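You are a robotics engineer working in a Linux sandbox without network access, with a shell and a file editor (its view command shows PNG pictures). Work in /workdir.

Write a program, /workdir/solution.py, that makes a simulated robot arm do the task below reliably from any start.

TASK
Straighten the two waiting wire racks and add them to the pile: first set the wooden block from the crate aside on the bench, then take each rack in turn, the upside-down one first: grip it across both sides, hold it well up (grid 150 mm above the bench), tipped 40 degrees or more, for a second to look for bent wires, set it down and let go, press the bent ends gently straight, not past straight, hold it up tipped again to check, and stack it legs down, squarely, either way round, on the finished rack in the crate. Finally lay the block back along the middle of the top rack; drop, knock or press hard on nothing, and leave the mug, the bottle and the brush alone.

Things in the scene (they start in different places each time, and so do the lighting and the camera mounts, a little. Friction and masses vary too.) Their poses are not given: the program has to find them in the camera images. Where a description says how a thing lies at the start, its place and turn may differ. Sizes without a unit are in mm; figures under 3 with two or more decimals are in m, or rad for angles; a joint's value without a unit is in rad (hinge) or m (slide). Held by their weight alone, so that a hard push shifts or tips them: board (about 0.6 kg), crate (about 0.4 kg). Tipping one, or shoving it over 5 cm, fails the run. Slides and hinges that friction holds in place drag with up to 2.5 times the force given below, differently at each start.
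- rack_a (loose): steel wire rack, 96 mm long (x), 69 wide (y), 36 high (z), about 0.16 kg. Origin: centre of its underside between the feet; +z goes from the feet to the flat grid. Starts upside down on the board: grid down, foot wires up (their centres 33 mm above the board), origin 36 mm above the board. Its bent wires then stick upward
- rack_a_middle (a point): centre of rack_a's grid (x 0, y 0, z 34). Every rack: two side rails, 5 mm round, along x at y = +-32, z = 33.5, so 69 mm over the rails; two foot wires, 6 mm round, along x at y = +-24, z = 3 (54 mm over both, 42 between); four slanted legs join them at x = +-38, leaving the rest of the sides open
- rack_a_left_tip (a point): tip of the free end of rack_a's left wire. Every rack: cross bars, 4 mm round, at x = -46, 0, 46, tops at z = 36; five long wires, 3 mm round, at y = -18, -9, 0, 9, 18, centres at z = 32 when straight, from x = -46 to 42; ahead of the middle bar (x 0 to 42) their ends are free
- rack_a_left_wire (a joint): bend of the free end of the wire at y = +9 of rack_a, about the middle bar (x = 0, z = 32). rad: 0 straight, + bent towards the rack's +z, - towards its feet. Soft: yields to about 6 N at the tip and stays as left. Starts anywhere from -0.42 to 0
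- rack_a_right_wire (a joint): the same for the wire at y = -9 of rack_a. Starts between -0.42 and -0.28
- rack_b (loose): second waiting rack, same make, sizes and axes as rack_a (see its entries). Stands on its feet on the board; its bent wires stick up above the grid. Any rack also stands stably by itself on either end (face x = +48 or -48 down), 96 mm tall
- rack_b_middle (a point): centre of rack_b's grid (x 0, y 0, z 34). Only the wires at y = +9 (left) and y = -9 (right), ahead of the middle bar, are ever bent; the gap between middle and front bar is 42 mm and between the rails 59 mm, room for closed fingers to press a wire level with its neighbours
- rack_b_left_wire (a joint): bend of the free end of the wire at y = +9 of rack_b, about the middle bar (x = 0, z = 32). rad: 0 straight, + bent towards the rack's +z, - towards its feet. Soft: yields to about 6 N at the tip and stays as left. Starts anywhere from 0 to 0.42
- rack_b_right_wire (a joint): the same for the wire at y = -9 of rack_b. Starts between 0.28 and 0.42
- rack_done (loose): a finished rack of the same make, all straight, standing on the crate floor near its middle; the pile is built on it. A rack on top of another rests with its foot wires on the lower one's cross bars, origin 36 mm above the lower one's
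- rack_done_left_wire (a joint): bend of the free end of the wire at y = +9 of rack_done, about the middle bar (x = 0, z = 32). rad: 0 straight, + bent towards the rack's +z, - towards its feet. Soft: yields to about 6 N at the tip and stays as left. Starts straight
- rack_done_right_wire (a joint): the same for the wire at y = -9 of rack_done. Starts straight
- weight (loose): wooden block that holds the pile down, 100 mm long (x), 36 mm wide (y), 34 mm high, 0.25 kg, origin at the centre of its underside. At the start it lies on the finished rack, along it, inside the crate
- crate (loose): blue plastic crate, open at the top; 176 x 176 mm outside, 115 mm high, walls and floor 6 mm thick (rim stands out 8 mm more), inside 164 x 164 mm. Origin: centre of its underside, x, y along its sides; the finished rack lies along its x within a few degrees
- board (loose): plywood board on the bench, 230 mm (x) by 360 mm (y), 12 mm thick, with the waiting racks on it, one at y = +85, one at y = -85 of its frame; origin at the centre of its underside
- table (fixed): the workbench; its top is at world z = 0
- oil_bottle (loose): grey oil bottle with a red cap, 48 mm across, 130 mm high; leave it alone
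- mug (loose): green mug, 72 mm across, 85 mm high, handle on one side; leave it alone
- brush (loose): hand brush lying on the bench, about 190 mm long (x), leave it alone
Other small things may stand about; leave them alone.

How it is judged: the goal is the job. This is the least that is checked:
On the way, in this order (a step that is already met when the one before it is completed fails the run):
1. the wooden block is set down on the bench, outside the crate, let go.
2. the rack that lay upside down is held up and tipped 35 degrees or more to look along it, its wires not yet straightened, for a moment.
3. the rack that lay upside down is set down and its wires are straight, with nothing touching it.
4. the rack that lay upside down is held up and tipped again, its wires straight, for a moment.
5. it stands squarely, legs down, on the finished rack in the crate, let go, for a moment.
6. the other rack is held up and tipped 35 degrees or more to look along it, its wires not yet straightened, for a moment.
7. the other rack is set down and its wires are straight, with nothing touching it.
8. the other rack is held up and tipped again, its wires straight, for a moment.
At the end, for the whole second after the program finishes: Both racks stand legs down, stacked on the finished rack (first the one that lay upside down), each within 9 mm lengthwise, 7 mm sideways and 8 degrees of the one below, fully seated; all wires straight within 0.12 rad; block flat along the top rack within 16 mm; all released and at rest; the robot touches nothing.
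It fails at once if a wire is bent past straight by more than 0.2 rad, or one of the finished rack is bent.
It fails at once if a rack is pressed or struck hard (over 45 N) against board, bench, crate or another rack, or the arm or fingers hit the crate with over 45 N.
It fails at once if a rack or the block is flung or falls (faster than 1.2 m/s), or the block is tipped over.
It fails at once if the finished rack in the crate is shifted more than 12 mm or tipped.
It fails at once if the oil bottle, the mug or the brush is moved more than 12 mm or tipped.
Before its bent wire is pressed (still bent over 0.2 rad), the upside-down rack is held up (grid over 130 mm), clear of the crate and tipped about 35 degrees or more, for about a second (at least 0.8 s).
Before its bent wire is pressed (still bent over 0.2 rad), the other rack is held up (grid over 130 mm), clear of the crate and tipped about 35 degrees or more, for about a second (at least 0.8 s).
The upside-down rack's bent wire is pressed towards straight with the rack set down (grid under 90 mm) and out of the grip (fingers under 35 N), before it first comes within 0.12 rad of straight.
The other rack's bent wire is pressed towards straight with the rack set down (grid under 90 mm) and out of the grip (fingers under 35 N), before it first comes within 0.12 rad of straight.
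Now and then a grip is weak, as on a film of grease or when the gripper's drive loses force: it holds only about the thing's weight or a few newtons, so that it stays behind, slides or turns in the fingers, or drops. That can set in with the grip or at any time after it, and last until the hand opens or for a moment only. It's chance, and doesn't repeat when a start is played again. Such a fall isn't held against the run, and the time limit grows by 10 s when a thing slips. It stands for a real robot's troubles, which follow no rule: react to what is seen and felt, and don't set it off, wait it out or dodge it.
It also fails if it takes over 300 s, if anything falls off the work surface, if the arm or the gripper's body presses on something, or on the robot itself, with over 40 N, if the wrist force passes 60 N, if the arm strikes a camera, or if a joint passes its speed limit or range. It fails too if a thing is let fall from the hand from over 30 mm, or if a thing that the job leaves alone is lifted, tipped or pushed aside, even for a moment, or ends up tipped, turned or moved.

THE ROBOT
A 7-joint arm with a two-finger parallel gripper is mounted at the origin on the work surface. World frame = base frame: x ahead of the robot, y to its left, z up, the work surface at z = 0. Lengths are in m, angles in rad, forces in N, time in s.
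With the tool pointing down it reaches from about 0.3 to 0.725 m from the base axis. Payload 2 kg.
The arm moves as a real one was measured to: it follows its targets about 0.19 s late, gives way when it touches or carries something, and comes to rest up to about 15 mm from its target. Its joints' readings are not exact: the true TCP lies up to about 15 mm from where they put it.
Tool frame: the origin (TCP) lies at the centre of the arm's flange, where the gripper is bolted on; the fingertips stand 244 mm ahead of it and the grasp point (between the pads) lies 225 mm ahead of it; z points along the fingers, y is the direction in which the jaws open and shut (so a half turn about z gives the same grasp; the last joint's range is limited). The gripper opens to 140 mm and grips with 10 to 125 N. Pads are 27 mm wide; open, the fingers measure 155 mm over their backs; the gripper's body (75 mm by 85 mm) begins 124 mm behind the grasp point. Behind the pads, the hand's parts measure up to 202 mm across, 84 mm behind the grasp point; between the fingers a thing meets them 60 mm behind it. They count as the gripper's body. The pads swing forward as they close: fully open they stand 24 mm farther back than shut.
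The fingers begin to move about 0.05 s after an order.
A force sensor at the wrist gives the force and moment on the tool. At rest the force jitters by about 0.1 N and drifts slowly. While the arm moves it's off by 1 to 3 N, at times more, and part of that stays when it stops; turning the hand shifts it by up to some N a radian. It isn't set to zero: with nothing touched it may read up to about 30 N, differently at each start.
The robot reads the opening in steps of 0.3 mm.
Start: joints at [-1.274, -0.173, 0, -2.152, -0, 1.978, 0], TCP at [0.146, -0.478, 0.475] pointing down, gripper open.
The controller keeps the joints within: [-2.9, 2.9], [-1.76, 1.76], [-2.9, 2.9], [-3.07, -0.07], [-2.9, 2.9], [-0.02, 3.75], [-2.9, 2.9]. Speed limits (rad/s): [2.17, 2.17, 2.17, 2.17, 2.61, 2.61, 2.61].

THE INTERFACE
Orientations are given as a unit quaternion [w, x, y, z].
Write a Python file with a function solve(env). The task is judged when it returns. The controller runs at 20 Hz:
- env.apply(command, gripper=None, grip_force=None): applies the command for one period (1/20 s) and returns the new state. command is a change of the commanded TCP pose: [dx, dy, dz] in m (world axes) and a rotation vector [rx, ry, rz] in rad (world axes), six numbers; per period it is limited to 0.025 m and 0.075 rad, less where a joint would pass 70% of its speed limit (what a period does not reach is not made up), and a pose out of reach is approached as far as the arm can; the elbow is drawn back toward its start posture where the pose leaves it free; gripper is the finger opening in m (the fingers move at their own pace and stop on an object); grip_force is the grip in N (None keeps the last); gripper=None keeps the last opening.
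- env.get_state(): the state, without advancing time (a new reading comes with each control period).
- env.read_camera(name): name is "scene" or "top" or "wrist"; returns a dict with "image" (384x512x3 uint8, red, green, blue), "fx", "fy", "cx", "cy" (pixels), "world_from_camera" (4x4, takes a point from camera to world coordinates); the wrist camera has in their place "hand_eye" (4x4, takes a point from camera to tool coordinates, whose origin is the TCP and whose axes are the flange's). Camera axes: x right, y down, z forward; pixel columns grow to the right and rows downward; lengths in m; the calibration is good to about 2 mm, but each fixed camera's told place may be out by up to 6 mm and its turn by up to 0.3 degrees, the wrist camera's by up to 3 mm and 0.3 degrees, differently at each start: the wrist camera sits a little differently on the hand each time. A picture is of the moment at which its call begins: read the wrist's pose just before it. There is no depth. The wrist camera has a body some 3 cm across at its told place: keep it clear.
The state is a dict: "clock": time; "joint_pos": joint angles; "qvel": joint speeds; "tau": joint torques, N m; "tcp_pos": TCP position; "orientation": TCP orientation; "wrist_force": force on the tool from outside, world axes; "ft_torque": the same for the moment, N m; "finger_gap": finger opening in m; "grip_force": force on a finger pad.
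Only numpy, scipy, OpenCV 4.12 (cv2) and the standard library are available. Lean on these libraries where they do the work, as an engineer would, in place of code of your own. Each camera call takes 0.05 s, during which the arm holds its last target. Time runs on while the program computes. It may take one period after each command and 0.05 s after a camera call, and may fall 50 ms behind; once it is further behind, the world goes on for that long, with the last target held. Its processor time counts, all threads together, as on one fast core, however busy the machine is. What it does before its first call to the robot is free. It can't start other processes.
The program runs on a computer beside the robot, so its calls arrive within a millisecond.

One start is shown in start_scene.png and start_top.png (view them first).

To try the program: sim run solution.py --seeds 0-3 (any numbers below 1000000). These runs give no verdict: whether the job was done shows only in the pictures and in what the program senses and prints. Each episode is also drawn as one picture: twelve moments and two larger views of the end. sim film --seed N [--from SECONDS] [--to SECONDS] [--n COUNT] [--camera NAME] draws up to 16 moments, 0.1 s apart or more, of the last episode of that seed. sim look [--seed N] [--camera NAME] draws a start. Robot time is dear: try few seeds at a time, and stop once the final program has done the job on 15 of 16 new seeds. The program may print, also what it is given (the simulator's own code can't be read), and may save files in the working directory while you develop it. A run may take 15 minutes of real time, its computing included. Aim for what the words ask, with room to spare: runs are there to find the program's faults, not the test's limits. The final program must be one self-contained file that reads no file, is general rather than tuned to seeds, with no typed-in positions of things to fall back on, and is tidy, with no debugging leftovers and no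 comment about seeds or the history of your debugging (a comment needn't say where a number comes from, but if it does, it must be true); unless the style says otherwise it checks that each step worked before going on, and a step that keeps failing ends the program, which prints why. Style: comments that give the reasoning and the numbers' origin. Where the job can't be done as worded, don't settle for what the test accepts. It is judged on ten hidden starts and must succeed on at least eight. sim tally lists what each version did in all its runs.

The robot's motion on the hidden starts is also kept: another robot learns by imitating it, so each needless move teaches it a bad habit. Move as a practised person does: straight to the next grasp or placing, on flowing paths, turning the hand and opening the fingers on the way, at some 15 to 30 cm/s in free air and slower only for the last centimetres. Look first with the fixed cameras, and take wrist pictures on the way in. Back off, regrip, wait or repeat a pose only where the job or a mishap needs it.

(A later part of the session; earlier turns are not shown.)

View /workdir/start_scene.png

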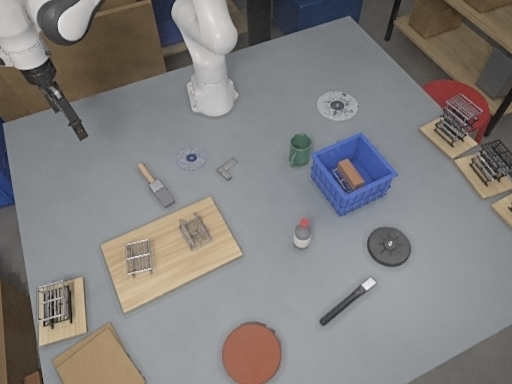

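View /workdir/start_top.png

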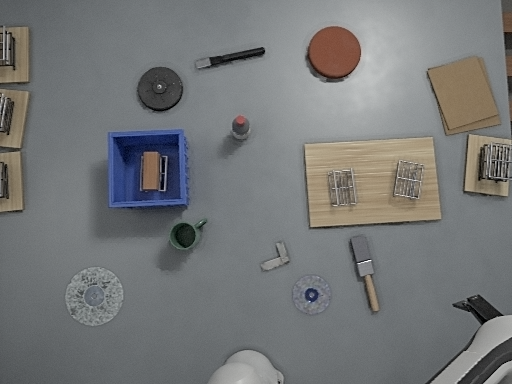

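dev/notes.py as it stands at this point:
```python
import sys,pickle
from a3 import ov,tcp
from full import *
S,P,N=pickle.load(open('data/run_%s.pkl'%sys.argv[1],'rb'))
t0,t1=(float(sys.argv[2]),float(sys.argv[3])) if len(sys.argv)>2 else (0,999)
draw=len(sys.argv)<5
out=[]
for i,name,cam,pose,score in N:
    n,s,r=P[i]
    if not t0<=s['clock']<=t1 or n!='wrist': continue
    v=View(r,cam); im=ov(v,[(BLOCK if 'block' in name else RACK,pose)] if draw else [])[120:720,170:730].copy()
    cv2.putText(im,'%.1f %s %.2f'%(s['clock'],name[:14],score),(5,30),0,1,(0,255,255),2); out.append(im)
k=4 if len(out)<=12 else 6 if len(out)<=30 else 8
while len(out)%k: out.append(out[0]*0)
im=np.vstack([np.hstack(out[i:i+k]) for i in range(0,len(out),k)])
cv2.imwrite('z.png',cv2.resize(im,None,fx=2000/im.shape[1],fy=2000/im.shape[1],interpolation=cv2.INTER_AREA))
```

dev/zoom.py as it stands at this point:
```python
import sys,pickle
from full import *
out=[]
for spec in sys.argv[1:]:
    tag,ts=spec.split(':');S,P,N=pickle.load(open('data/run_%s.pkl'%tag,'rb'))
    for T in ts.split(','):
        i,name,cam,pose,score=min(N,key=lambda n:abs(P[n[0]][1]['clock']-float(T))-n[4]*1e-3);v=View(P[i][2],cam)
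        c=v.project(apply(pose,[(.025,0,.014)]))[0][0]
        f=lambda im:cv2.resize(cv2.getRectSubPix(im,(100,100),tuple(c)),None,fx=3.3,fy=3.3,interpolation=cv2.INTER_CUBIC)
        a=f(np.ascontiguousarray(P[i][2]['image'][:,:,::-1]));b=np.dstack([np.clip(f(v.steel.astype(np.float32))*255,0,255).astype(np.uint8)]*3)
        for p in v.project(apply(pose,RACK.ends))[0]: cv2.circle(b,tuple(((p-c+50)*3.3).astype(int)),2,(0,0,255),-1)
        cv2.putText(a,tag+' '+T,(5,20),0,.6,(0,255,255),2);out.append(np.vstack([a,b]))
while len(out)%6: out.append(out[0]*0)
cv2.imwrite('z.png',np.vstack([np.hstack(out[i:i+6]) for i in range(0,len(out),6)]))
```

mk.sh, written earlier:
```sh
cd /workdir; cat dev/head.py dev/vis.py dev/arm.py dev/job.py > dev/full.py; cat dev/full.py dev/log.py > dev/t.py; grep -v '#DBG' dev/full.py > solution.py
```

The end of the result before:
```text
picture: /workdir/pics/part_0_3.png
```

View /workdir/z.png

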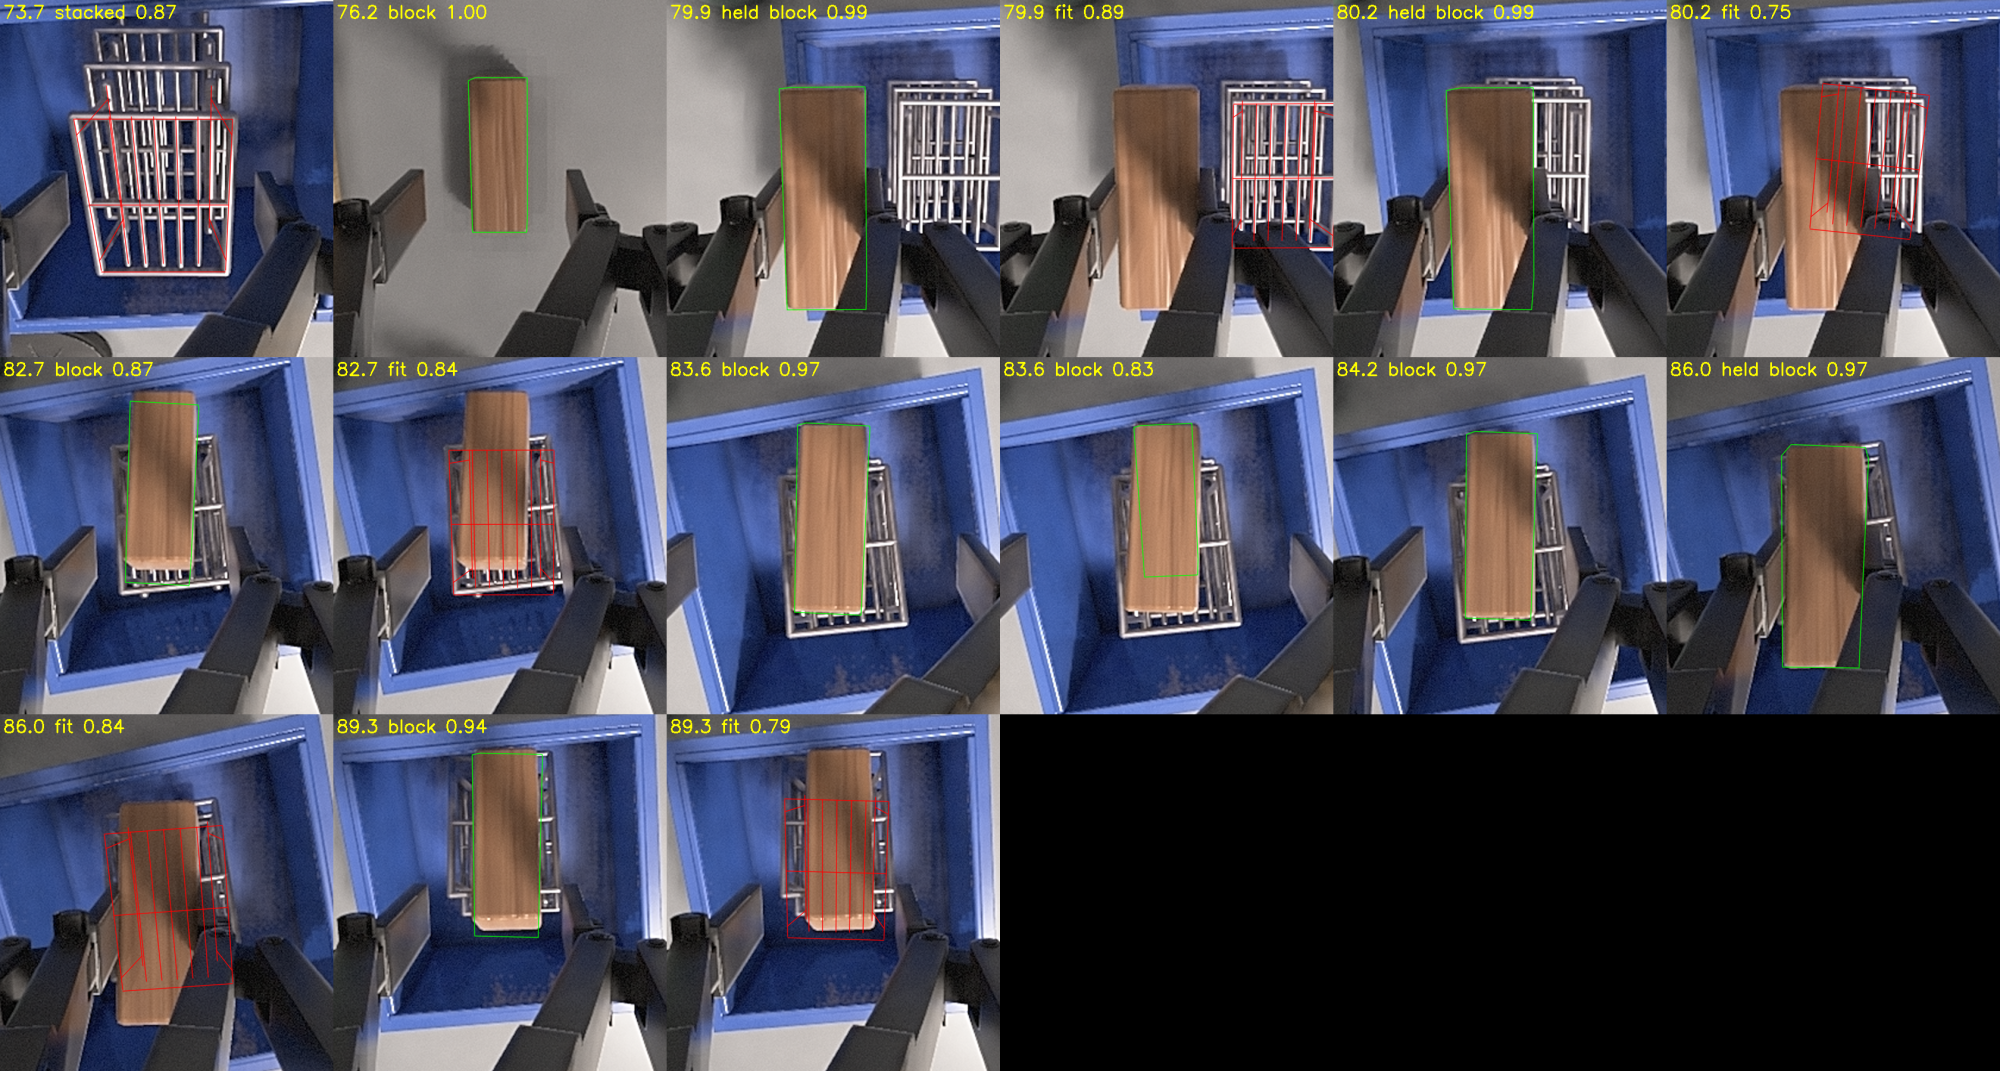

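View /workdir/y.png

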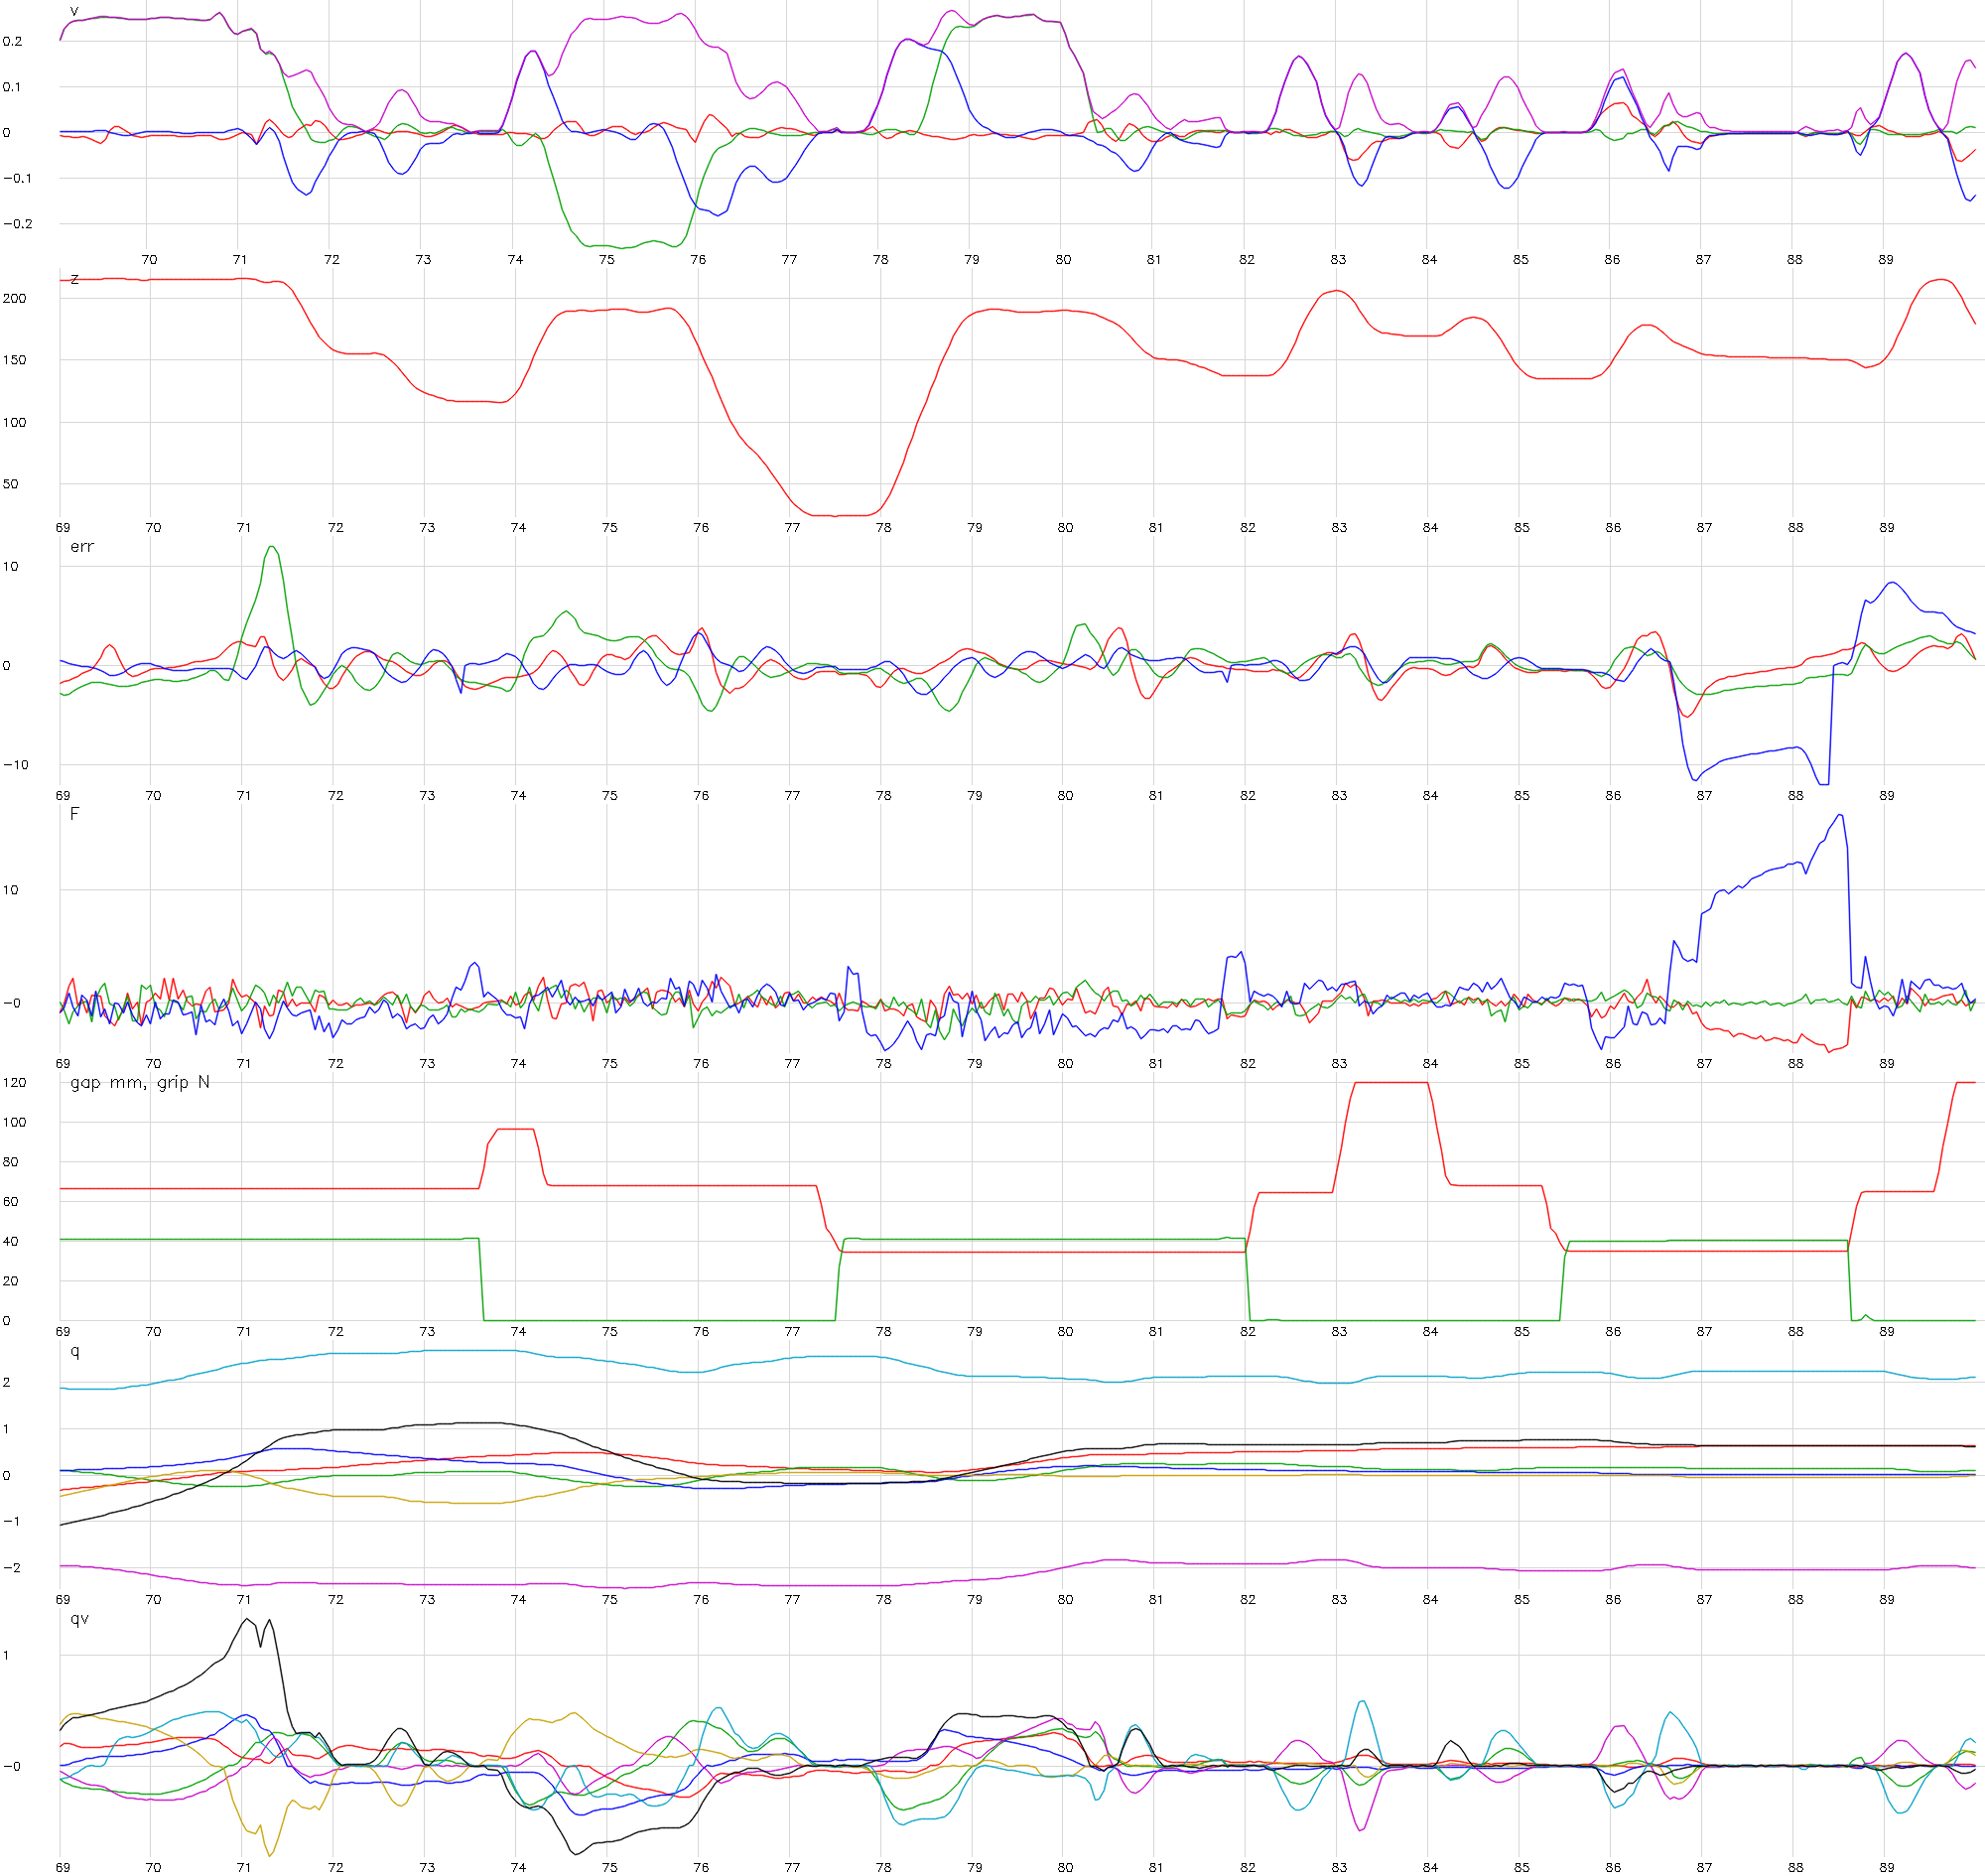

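```bash
cd /workdir; python3 dev/w1.py s2c s3c s1c | cut -d'|' -f1,2 | awk '$2<21'; python3 dev/notes.py s3c 28 46; cp z.png y.png; python3 dev/zoom.py s2c:11.2,11.8,18.5,19.8 s3c:12.0,12.6
```

View /workdir/y.png

View /workdir/z.png

```text
s2c  11.2 fit       | [-0.21 -0.39] c[0.9  0.88] g[0.31 0.29] other g[0.   0.04] 
s2c  11.2 fit       | [0.21 0.15] c[0.84 0.9 ] g[0.22 0.04] other g[0.03 0.15] 
s2c  11.8 fit       | [-0.    0.03] c[0.88 0.91] g[0. 0.] other g[0.01 0.01] 
s2c  15.9 held ups  | [-0.21 -0.03] c[0.82 0.7 ] g[0.02 0.  ] other g[0.   0.16] 
s2c  16.6 held ups  | [-0.21 -0.12] c[0.82 0.73] g[0.02 0.  ] other g[0.01 0.14] 
s2c  18.4 held ups  | [-0.12 -0.45] c[0.98 0.98] g[0.02 0.03] other g[0. 0.] 
s2c  19.8 fit       | [-0.21 -0.21] c[0.94 0.95] g[0.06 0.03] other g[0. 0.] 
s3c  11.9 fit       | [-0.09 -0.39] c[0.9  0.87] g[0.08 0.27] other g[0.01 0.04] 
s3c  11.9 fit       | [0.12 0.21] c[0.58 0.8 ] g[0.05 0.04] other g[0.03 0.11] 
s3c  12.5 fit       | [ 0.03 -0.27] c[0.88 0.91] g[0. 0.] other g[0.   0.01] 
s3c  17.1 held ups  | [-0.06 -0.09] c[0.98 0.98] g[0.01 0.  ] other g[0. 0.] 
s3c  17.9 held ups  | [-0.09 -0.3 ] c[0.98 0.98] g[0.01 0.  ] other g[0. 0.] 
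s3c  19.4 held ups  | [-0.06 -0.45] c[0.91 0.98] g[0. 0.] other g[0. 0.] 
s3c  20.7 fit       | [-0.24 -0.21] c[0.9  0.94] g[0.09 0.04] other g[0.01 0.  ] 
s1c  11.5 fit       | [-0.21 -0.39] c[0.9  0.88] g[0.28 0.37] other g[0.01 0.  ] 
s1c  12.1 fit       | [-0.33 -0.45] c[0.93 0.93] g[0.12 0.11] other g[0. 0.] 
s1c  16.4 held ups  | [-0.24 -0.15] c[0.85 0.87] g[0.03 0.  ] other g[0. 0.] 
s1c  17.1 held ups  | [-0.21 -0.45] c[0.86 0.88] g[0.03 0.  ] other g[0. 0.] 
s1c  18.8 held ups  | [-0.18 -0.33] c[0.99 0.98] g[0.04 0.02] other g[0. 0.] 
s1c  20.1 fit       | [-0.3  -0.42] c[0.94 0.95] g[0.17 0.08] other g[0. 0.] 
/workdir/dev/full.py:348: RuntimeWarning: Mean of empty slice.
  a, b = a - a.mean(), b - b.mean()
numpy/_core/_methods.py:144: RuntimeWarning: invalid value encountered in divide
  ret = ret.dtype.type(ret / rcount)
numpy/_core/_methods.py:144: RuntimeWarning: invalid value encountered in scalar divide
  ret = ret.dtype.type(ret / rcount)
```

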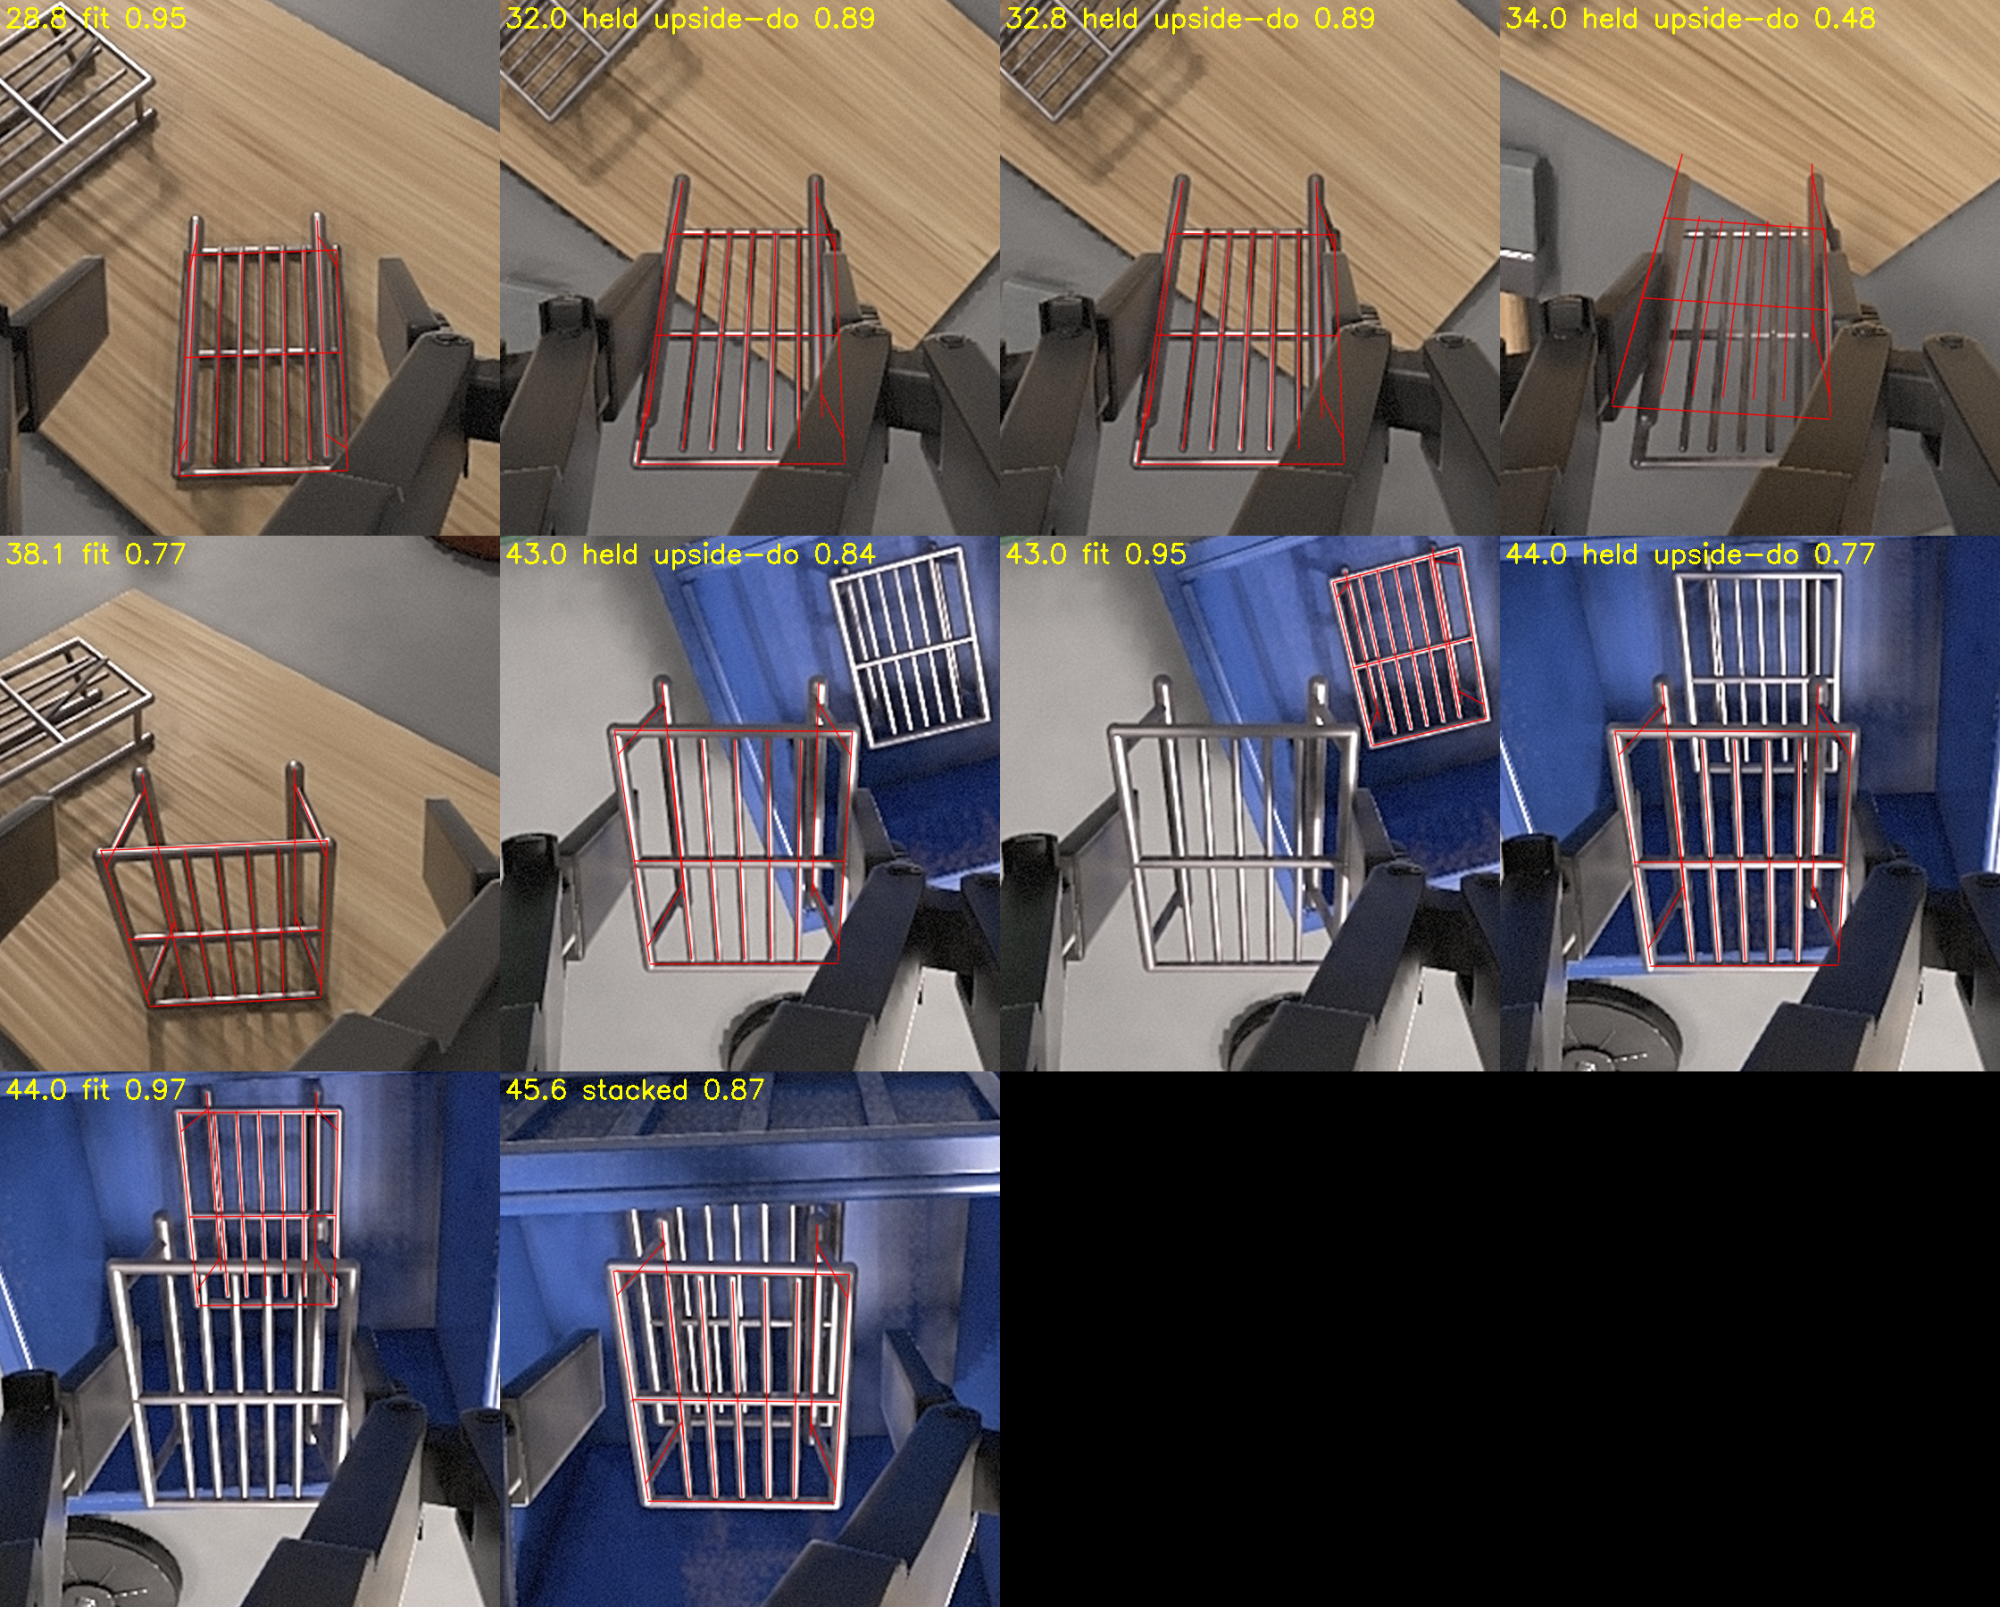

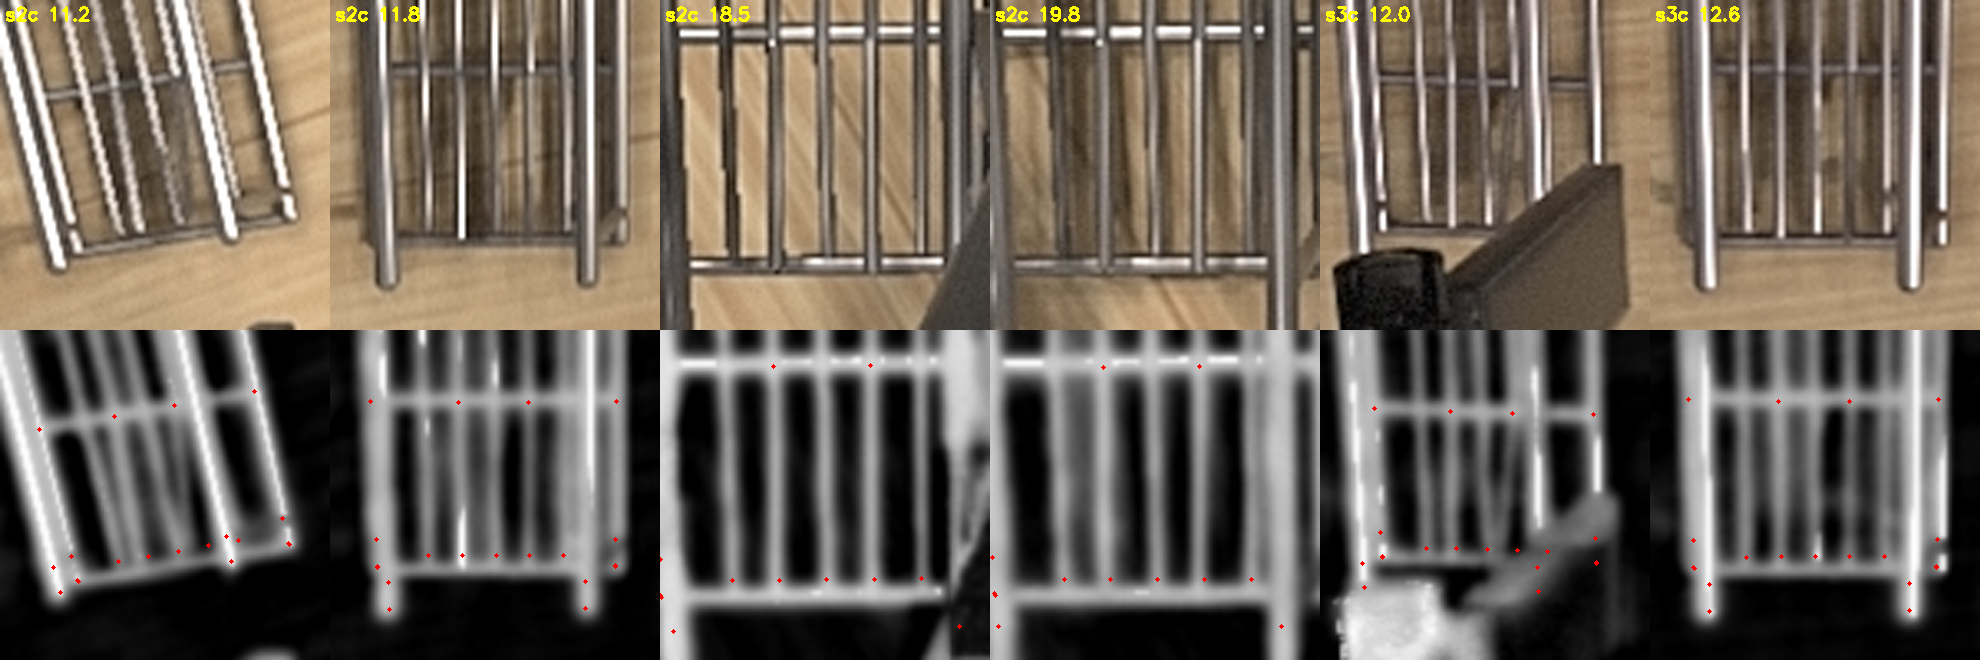

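```bash
cd /workdir; cat > dev/sig.py <<'E'
import sys,pickle,numpy as np
for spec in sys.argv[1:]:
    tag,a,b=spec.split(':');S=pickle.load(open('data/run_%s.pkl'%tag,'rb'))[0];print(spec)
    S=[s[3] for s in S if float(a)<=s[3]['clock']<=float(b)]
    for k,f in (('t',lambda s:s['clock']),('z',lambda s:s['tcp_pos'][2]*1e3),('gap',lambda s:s['finger_gap']*1e3),('grip',lambda s:s['grip_force']),('Fz',lambda s:s['wrist_force'][2]-S[0]['wrist_force'][2])): print('%5s'%k,' '.join('%6.2f'%f(s) for s in S))
E
mv dev/sig.py dev/sigs.py; python3 dev/sigs.py s2c:66.9:68 s3c:5.3:6.5 s0b:5.5:6.6 s3c:92:93.2
```

```text
s2c:66.9:68
    t  66.90  66.95  67.00  67.05  67.10  67.15  67.20  67.25  67.30  67.35  67.40  67.45  67.50  67.55  67.60  67.65  67.70  67.75  67.80  67.85  67.90  67.95  68.00
    z 255.23 255.24 255.25 255.48 255.82 255.76 255.76 255.77 255.76 255.99 256.87 258.80 262.09 266.97 273.61 282.27 292.07 302.20 311.26 317.99 322.01 323.73 323.88
  gap  79.00  77.10  72.36  67.62  66.68  66.68  66.68  66.68  67.94  68.26  68.26  68.26  68.26  68.26  67.62  49.93  44.24  43.92  43.92  43.92  43.92  43.92  43.92
 grip   0.00   0.00   0.00  17.96  40.80  40.82  40.84  40.80  16.39  10.96  10.25   9.91   9.34   7.53   2.18   0.00   0.00   0.00   0.00   0.00   0.00   0.00   0.00
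   Fz   0.00   0.30  -0.14  -0.80  -1.09  -1.00  -1.37  -1.72  -1.38  -1.34  -1.51  -2.94  -2.56  -3.16  -0.15  -0.65  -1.23  -0.79   1.14   2.21   2.00   1.32   0.13
s3c:5.3:6.5
    t   5.30   5.35   5.40   5.45   5.50   5.55   5.60   5.65   5.70   5.75   5.80   5.85   5.90   5.95   6.00   6.05   6.10   6.15   6.20   6.25   6.30   6.35   6.40   6.45   6.50
    z 299.60 299.43 299.68 299.79 299.79 299.76 299.78 299.90 300.32 301.44 303.64 307.15 312.16 318.64 326.46 335.30 344.75 354.44 364.12 373.62 382.67 390.89 397.92 403.53 407.85
  gap  43.92  39.18  35.08  34.13  34.13  34.13  34.13  34.13  34.13  34.13  34.13  34.13  34.13  34.13  34.13  34.13  34.13  34.13  34.13  34.13  34.13  34.13  34.13  34.13  34.13
 grip   0.00   0.00  23.68  39.93  39.98  40.03  39.99  39.86  39.73  39.73  39.72  39.72  39.72  39.72  39.72  39.72  39.72  39.72  39.72  39.72  39.72  39.72  39.72  39.72  39.73
   Fz   0.00   0.38  -0.34   0.32  -0.56   0.64   0.44  -1.52  -2.76  -2.80  -3.95  -3.76  -3.84  -3.45  -4.07  -1.95  -2.50  -2.78  -2.05  -1.55  -1.46  -2.39  -2.52  -1.24  -1.27
s0b:5.5:6.6
    t   5.50   5.55   5.60   5.65   5.70   5.75   5.80   5.85   5.90   5.95   6.00   6.05   6.10   6.15   6.20   6.25   6.30   6.35   6.40   6.45   6.50   6.55   6.60
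    z 291.86 291.51 291.73 291.72 291.80 291.77 291.76 291.93 292.52 293.90 296.50 300.21 305.09 311.27 318.71 327.18 336.33 345.83 355.45 365.07 374.54 383.55 391.72
  gap  43.92  39.18  35.08  34.44  34.44  34.44  34.44  34.44  34.76  35.08  35.08  34.13  34.13  34.13  34.13  34.13  34.13  34.13  34.13  34.13  34.13  34.13  34.13
 grip   0.00   0.01  26.70  40.97  40.72  40.83  40.80  40.82  35.16  22.80  21.02  47.30  47.30  47.30  47.30  47.30  47.31  47.32  47.32  47.32  47.32  47.33  47.33
   Fz   0.00   0.66  -1.22   2.24  -0.69  -0.11   0.21  -1.47  -2.36  -2.15  -1.75  -3.26  -3.25  -2.79  -2.75  -2.72  -2.62  -1.55  -3.36  -2.77  -2.75  -2.24  -1.80
s3c:92:93.2
    t  92.00  92.05  92.10  92.15  92.20  92.25  92.30  92.35  92.40  92.45  92.50  92.55  92.60  92.65  92.75  92.80  92.85  92.90  92.95  93.00  93.05  93.10  93.15  93.20
    z 362.66 362.66 362.66 362.78 362.84 362.84 362.85 362.87 362.88 363.37 364.84 367.59 371.72 377.03 388.28 392.55 395.75 397.92 399.10 399.57 399.71 399.88 400.19 400.60
  gap  46.14  43.92  39.18  35.39  35.08  35.08  35.08  34.76  35.39  35.71  35.71  35.71  35.71  35.71  33.81  33.81  33.81  33.81  33.81  33.81  33.81  33.81  33.81  33.81
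 grip   0.01   0.07   0.00  32.72  39.57  39.58  39.58  40.34  16.38  12.40  11.83  11.39  10.71   9.84  46.35  46.38  46.38  46.37  46.36  46.36  46.36  46.35  46.34  46.35
   Fz   0.00   0.59   0.05   1.53   1.38   1.39   1.27   0.71  -0.41  -1.91  -2.14  -1.67  -2.51  -1.14  -2.14  -1.64  -1.72  -1.59  -1.78  -2.48  -2.54  -2.87  -2.52  -3.16
```

```bash
cd /workdir && wc -l dev/*.py && cat dev/head.py dev/vis.py
```

```bash
cd /workdir && cat dev/arm.py dev/log.py dev/ed.py dev/mk.sh
```

```bash
cd /workdir && sed -n 1,420p dev/job.py
```

```bash
cd /workdir && sed -n '421,$p' dev/job.py
```

```text
    25 dev/a1.py
     8 dev/a2.py
    35 dev/a3.py
    21 dev/a4.py
    16 dev/a5.py
    16 dev/a6.py
    11 dev/a7.py
    10 dev/a8.py
    26 dev/a9.py
   292 dev/arm.py
   201 dev/e1.py
     4 dev/ed.py
  1438 dev/full.py
     7 dev/head.py
    40 dev/ident.py
    52 dev/ident2.py
   797 dev/job.py
    32 dev/kin.py
    20 dev/log.py
    14 dev/mock.py
    16 dev/notes.py
    12 dev/p0.py
    30 dev/p1.py
    16 dev/plot.py
     5 dev/sigs.py
  1458 dev/t.py
    13 dev/tr.py
    30 dev/tune.py
    43 dev/tune2.py
    15 dev/tune3.py
   342 dev/vis.py
    35 dev/w1.py
    14 dev/zoom.py
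  5094 total
"""Straighten two wire racks and stack them in the crate, under the wooden block.

The top camera finds everything roughly. The wrist camera then finds each thing again on
the way in, relative to the fingers, which cancels the error of the joint readings. Every
setting down and pressing ends by touch. The upside-down rack is turned over in two quarter
turns, standing on its end in between, since the hand cannot lie flat at bench height.
"""
import time
from collections import Counter, deque
from functools import cached_property
from itertools import product

import cv2
import numpy as np
from scipy.spatial.transform import Rotation

cv2.setNumThreads(1)
MM = 1e-3
DEG = np.pi / 180
UP = np.array([0.0, 0.0, 1.0])


# --------------------------------------------------------------------- geometry

def frame(position=(0, 0, 0), yaw=0.0, pitch=0.0, roll=0.0):
    pose = np.eye(4)
    pose[:3, :3] = Rotation.from_euler("ZYX", [yaw, pitch, roll]).as_matrix()
    pose[:3, 3] = position
    return pose


def apply(pose, points):
    return np.asarray(points) @ pose[:3, :3].T + pose[:3, 3]


def inverse(pose):
    return np.linalg.inv(pose)


def wrap(angle, period=2 * np.pi):
    return (angle + period / 2) % period - period / 2


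def bearing(vector):
    return np.arctan2(vector[1], vector[0])


def box(x, y, z):
    """Corners of a box, from its (low, high) ranges in mm."""
    return np.array(list(product(x, y, z)), float) * MM


class Shape:
    """What a thing looks like: round wires (ends, radii) and convex solids (corners)."""

    def __init__(self, wires=(), solids=()):
        rows = np.array(wires, float).reshape(-1, 7) * MM
        self.ends, self.radii = rows[:, :6].reshape(-1, 3), rows[:, 6]
        self.solids = list(solids)
        self.points = np.vstack([self.ends] + self.solids)


def free_end(wire, bend):
    """The bendable end of the wire at y = +9 (0) or y = -9 (1)."""
    y = 9 - 18 * wire
    return 0, y, 14, 42 * np.cos(bend), y, 14 + 42 * np.sin(bend), 1.5


def rack_wires(bends=(0.0, 0.0), pose=np.eye(4)):
    """Rows (end, end, radius) in mm about the rack's centre, 18 mm above its feet."""
    rows = [(x, -32, 16, x, 32, 16, 2) for x in (-46, 0, 46)]
    for side in (1, -1):
        rows += [(-45.5, 32 * side, 15.5, 45.5, 32 * side, 15.5, 2.5),
                 (-45, 24 * side, -15, 45, 24 * side, -15, 3)]
        rows += [(x, 24 * side, -15, x, 32 * side, 15.5, 1.5) for x in (-38, 38)]
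    rows += [(-46, y, 14, 0 if abs(y) == 9 else 42, y, 14, 1.5) for y in range(-18, 19, 9)]
    rows += [free_end(wire, bend) for wire, bend in enumerate(bends)]
    rows = np.array(rows, float)
    rows[:, :6] = apply(pose, rows[:, :6].reshape(-1, 3) * MM).reshape(-1, 6) / MM
    return rows


def fingertip(gap):
    """How far the fingertips stand ahead of the flange.

    The pads swing on links; a 100 mm link gives the stated 244 mm shut and 220 mm open.
    """
    return 0.144 + np.sqrt(0.1 ** 2 - (gap / 2 - 0.005) ** 2)


def pads(gap, length):
    g, tip = gap / 2 / MM, fingertip(gap) / MM
    return [box((-13.5, 13.5), (s * g, s * (g + 7.5)), (tip - length, tip)) for s in (1, -1)]


def hand_shape(gap):
    """Outline of the fingers and their links, traced over wrist pictures."""
    g, tip = gap / 2 / MM, fingertip(gap) / MM
    solids = pads(gap, 66)
    for s in (1, -1):
        solids.append(box((-14, 14), (s * g, s * (g + 42)), (tip - 92, tip - 66)))
        solids.append(np.vstack([box((-19, 19), (s * (g + 0), s * (g + 15)), (tip - 85, tip - 72)),
                                 box((-19, 19), (s * 5, s * 21), (60, 70))]))
        solids.append(np.vstack([box((-15, 15), (s * (g + 22), s * (g + 44)), (tip - 90, tip - 76)),
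                                 box((-15, 15), (s * 40, s * 62), (60, 70))]))
    solids.append(box((-10, 10), (-45, 45), (95, 100)))
    return Shape(solids=solids)


RACK = Shape(rack_wires())
BLOCK = Shape(solids=[box((-50, 50), (-18, 18), (-17, 17))])
BOARD = Shape(solids=[box((-115, 115), (-180, 180), (0, 12))])
CRATE = Shape(solids=[np.vstack([box((-88, 88), (-88, 88), (0, 0)),
                                 box((-96, 96), (-96, 96), (107, 115))])])

# The ways a rack can rest: (pitch, roll, height of its centre). On its side it leans on a
# rail and a foot wire, whose outsides lie on a line 14 degrees off its z axis.
FEET, BACK, END, SIDE = "feet", "back", "end", "side"
RESTS = {FEET: (0, 0, 0.018), BACK: (0, np.pi, 0.018),
         END: (np.pi / 2, 0, 0.048), SIDE: (0, 76 * DEG, 0.030)}


def resting(rest, place, floor, yaw):
    pitch, roll, height = RESTS[rest]
    return frame([place[0], place[1], floor + height], yaw, pitch, roll)


def rest_of(pose):
    x, y, z = pose[2, :3]
    return [END, SIDE, FEET if z > 0 else BACK][np.argmax(np.abs([x, y, z]))]


def levelling(pose):
    """The smallest rotation that makes a thing lie level, the way it nearly does."""
    up = pose[2, :3]
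    if rest_of(pose) == SIDE:
        axis = np.array([0, np.sign(up[1]) * np.sin(76 * DEG), np.cos(76 * DEG)])
    else:
        axis = np.sign(up) * (np.abs(up) == np.abs(up).max())
    return Rotation.align_vectors([UP], [pose[:3, :3] @ axis])[0]


def turned(pose, rotation, about=None):
    about = pose[:3, 3] if about is None else about
    result = frame(about + rotation.apply(pose[:3, 3] - about))
    result[:3, :3] = rotation.as_matrix() @ pose[:3, :3]
    return result


def difference(a, b):
    """Shift and rotation vector, in world axes, that take pose b to pose a."""
    return np.r_[a[:3, 3] - b[:3, 3], Rotation.from_matrix(a[:3, :3] @ b[:3, :3].T).as_rotvec()]


def displaced(pose, change):
    result = turned(pose, Rotation.from_rotvec(change[3:]))
    result[:3, 3] += change[:3]
    return result


def distance(a, b):
    """Level distance between two places."""
    return np.linalg.norm(a[..., :2] - b[..., :2], axis=-1)


# ----------------------------------------------------------------------- vision

def blur(image, sigma):
    return cv2.GaussianBlur(image, (0, 0), sigma)


def disc(size):
    return cv2.getStructuringElement(cv2.MORPH_ELLIPSE, (size, size))


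def ramp(value, low, high):
    return np.clip((value - low) / (high - low), 0, 1)


class View:
    """One picture with its camera, in which shapes are found by render and compare."""

    SOFTNESS = 1.3      # px; the cameras blur colour by about this much
    OVERSAMPLE = 4

    def __init__(self, shot, pose, pace=lambda: None, flange=None):
        self.rgb = shot["image"].astype(np.float32)
        self.focal = np.array([shot["fx"], shot["fy"]])
        self.centre = np.array([shot["cx"], shot["cy"]])
        self.pose = pose
        self.pace = pace
        self.flange = flange
        self.grey = cv2.cvtColor(self.rgb, cv2.COLOR_RGB2GRAY)
        self.warmth = self.rgb[..., 0] - self.rgb[..., 2]
        self.valid = np.ones_like(self.grey)
        self.known = np.zeros_like(self.grey)       # wires that show but are not being fitted
        self.whole = (0, 0, self.grey.shape[1], self.grey.shape[0])

    def project(self, points):
        local = (points - self.pose[:3, 3]) @ self.pose[:3, :3]
        depth = np.maximum(local[:, 2:], 0.01)
        return local[:, :2] / depth * self.focal + self.centre, depth

    def on_level(self, pixel, height):
        ray = self.pose[:3, :3] @ np.append((pixel - self.centre) / self.focal, 1)
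        return self.pose[:3, 3] + ray * (height - self.pose[2, 3]) / ray[2]

    def window(self, shape, pose, margin):
        pixels = self.project(apply(pose, shape.points))[0]
        low, high = np.floor(pixels.min(0) - margin), np.ceil(pixels.max(0) + margin)
        return tuple(int(v) for v in (*low, *high))

    @staticmethod
    def crop(image, window):
        """The window's part of an image, zero beyond the picture's edge."""
        x0, y0, x1, y1 = window
        return cv2.warpAffine(image, np.float32([[1, 0, -x0], [0, 1, -y0]]), (x1 - x0, y1 - y0),
                              flags=cv2.INTER_NEAREST)

    def render(self, shape, pose, window, softness=SOFTNESS):
        """The share of each pixel in the window that the shape covers."""
        x0, y0, x1, y1 = window
        k = self.OVERSAMPLE
        outlines = [cv2.convexHull(self.project(apply(pose, s))[0].astype(np.float32))[:, 0]
                    for s in shape.solids]
        if len(shape.radii):
            pixels, depth = self.project(apply(pose, shape.ends))
            a, b = pixels[::2], pixels[1::2]
            along = (b - a) / (np.linalg.norm(b - a, axis=1, keepdims=True) + 1e-9)
            across = along[:, ::-1] * [1, -1]
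            ra, rb = (shape.radii[:, None] * self.focal[0] / depth[i::2] for i in (0, 1))
            cap = [(0, 1), (0.87, 0.5), (0.87, -0.5), (0, -1)]
            outlines += list(np.stack([a - ra * (u * along + v * across) for u, v in cap]
                                      + [b + rb * (u * along + v * across) for u, v in cap], 1))
        canvas = np.zeros(((y1 - y0) * k, (x1 - x0) * k), np.uint8)
        for outline in outlines:
            fine = ((outline - (x0 - 0.5, y0 - 0.5)) * k - 0.5) * 16
            cv2.fillConvexPoly(canvas, np.rint(fine).astype(np.int32), 255, cv2.LINE_8, 4)
        cover = cv2.resize(canvas, (x1 - x0, y1 - y0), interpolation=cv2.INTER_AREA)
        self.pace()
        return blur(np.maximum(cover.astype(np.float32) / 255, self.crop(self.known, window)), softness)

    def hide(self, shape, pose, grow=7):
        """Leave out of all later comparisons the pixels that a shape covers."""
        cover = self.render(shape, pose, self.whole, 0.5) > 0.3
        self.valid *= 1 - cv2.dilate(cover.astype(np.uint8), disc(grow))

    def expect(self, shape=None, pose=None):
        """Have later comparisons allow for one other shape's wires, or for none."""
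        self.known = np.zeros_like(self.grey)
        if shape is not None:
            self.known = self.render(shape, pose, self.whole, 0.01)

    @cached_property
    def steel(self):
        """Share of each pixel that is thin bare metal.

        Over wood or the crate, a wire is a gap in the colour. Over the grey bench there
        is no colour to lose, and a wire shows by the shading across it instead.
        """
        light = (blur(self.grey, self.SOFTNESS) + 10) / 130
        colour = blur(np.abs(self.warmth), 0.6) / light ** 0.25    # shadows count for less
        ground = cv2.blur(cv2.morphologyEx(colour, cv2.MORPH_CLOSE, np.ones((35, 35))), (3, 3))
        by_colour = np.clip(1 - colour / (ground + 1e-3), 0, 1)
        plain = cv2.medianBlur(self.grey.astype(np.uint8), 25).astype(np.float32)
        by_shade = 0.8 * blur(ramp(np.abs(self.grey - plain) / (plain + 10), 0.04, 0.25), 1.1)
        coloured = ramp(ground, 14, 22)
        return coloured * by_colour + (1 - coloured) * by_shade

    def patch(self, colour, threshold):
        """Where a colour passes a threshold, with each edge put half way up its own step."""
        near = np.ones((7, 7), np.uint8)
        low, high = cv2.erode(colour, near), cv2.dilate(colour, near)
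        edge = (low < threshold) & (high > threshold + 8)
        return np.where(edge, (colour - low) / (high - low + 1e-3), colour > threshold).astype(np.float32)

    @cached_property
    def wood(self):
        return self.patch(self.warmth, 14)

    @cached_property
    def blue(self):
        return self.patch(-self.warmth, 24)

    def match(self, evidence, shape, pose):
        window = self.window(shape, pose, 14)
        valid = self.crop(self.valid, window) > 0
        return correlation(self.render(shape, pose, window)[valid], self.crop(evidence, window)[valid])

    def search(self, evidence, shape, guesses, reach):
        """Slide each guess level by up to `reach`; gives (score, pose), the best first."""
        evidence = evidence * self.valid
        found = []
        for guess in guesses:
            (pixel,), ((depth,),) = self.project(guess[None, :3, 3])
            slack = int(reach * self.focal[0] / depth) + 1
            window = self.window(shape, guess, 0.010 * self.focal[0] / depth + 3)
            wide = tuple(np.add(window, [-slack, -slack, slack, slack]))
            scores = cv2.matchTemplate(self.crop(evidence, wide), self.render(shape, guess, window),
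                                       cv2.TM_CCOEFF_NORMED)
            _, score, _, at = cv2.minMaxLoc(scores)
            pose = guess.copy()
            pose[:3, 3] = self.on_level(pixel + at - slack, guess[2, 3])
            found.append((score, pose))
        return sorted(found, key=lambda f: -f[0])

    def refine(self, evidence, shape, guess, spread, softnesses=(2.5, SOFTNESS)):
        """Gauss-Newton fit of a pose; gives (correlation, pose).

        `spread` is how far the guess may be out along and about the world's axes.
        """
        window = self.window(shape, guess, 14)
        valid = self.crop(self.valid, window) > 0
        if valid.sum() < 100:
            return 0.0, guess
        spread = np.array(spread, float)
        free = np.flatnonzero(spread)
        pixel = np.linalg.norm(guess[:3, 3] - self.pose[:3, 3]) / self.focal[0]
        size = np.ptp(shape.points, axis=0).max() / 2
        nudge = 0.7 * pixel * np.array([1, 1, 2, 2 / size, 2 / size, 1 / size])

        x = np.zeros(6)
        for softness in softnesses:
            seen = self.crop(evidence, window)
            if softness > self.SOFTNESS:
                seen = blur(seen, np.sqrt(softness ** 2 - self.SOFTNESS ** 2))
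            seen = seen[valid]

            def drawn(x):
                return self.render(shape, displaced(guess, x), window, softness)[valid]

            slopes = np.stack([(drawn(x + d / 2) - drawn(x - d / 2)) / d.sum()
                               for d in np.diag(nudge)[free]], 1)
            for _ in range(4):
                model = drawn(x)
                centred = model - model.mean()
                gain = max(centred @ seen / (centred @ centred + 1e-6), 0.2)
                residual = (seen - seen.mean()) / gain - centred
                # A pixel is worth little, as its error is shared with its neighbours.
                trust = 1 / (residual.var() * 30 + 1e-6)
                prior = spread[free] ** -2
                x[free] += np.linalg.solve(trust * slopes.T @ slopes + np.diag(prior),
                                           trust * slopes.T @ residual - prior * x[free])
        return correlation(drawn(x), seen), displaced(guess, x)


def correlation(a, b):
    a, b = a - a.mean(), b - b.mean()
    return float(a @ b / (np.linalg.norm(a) * np.linalg.norm(b) + 1e-9))
```

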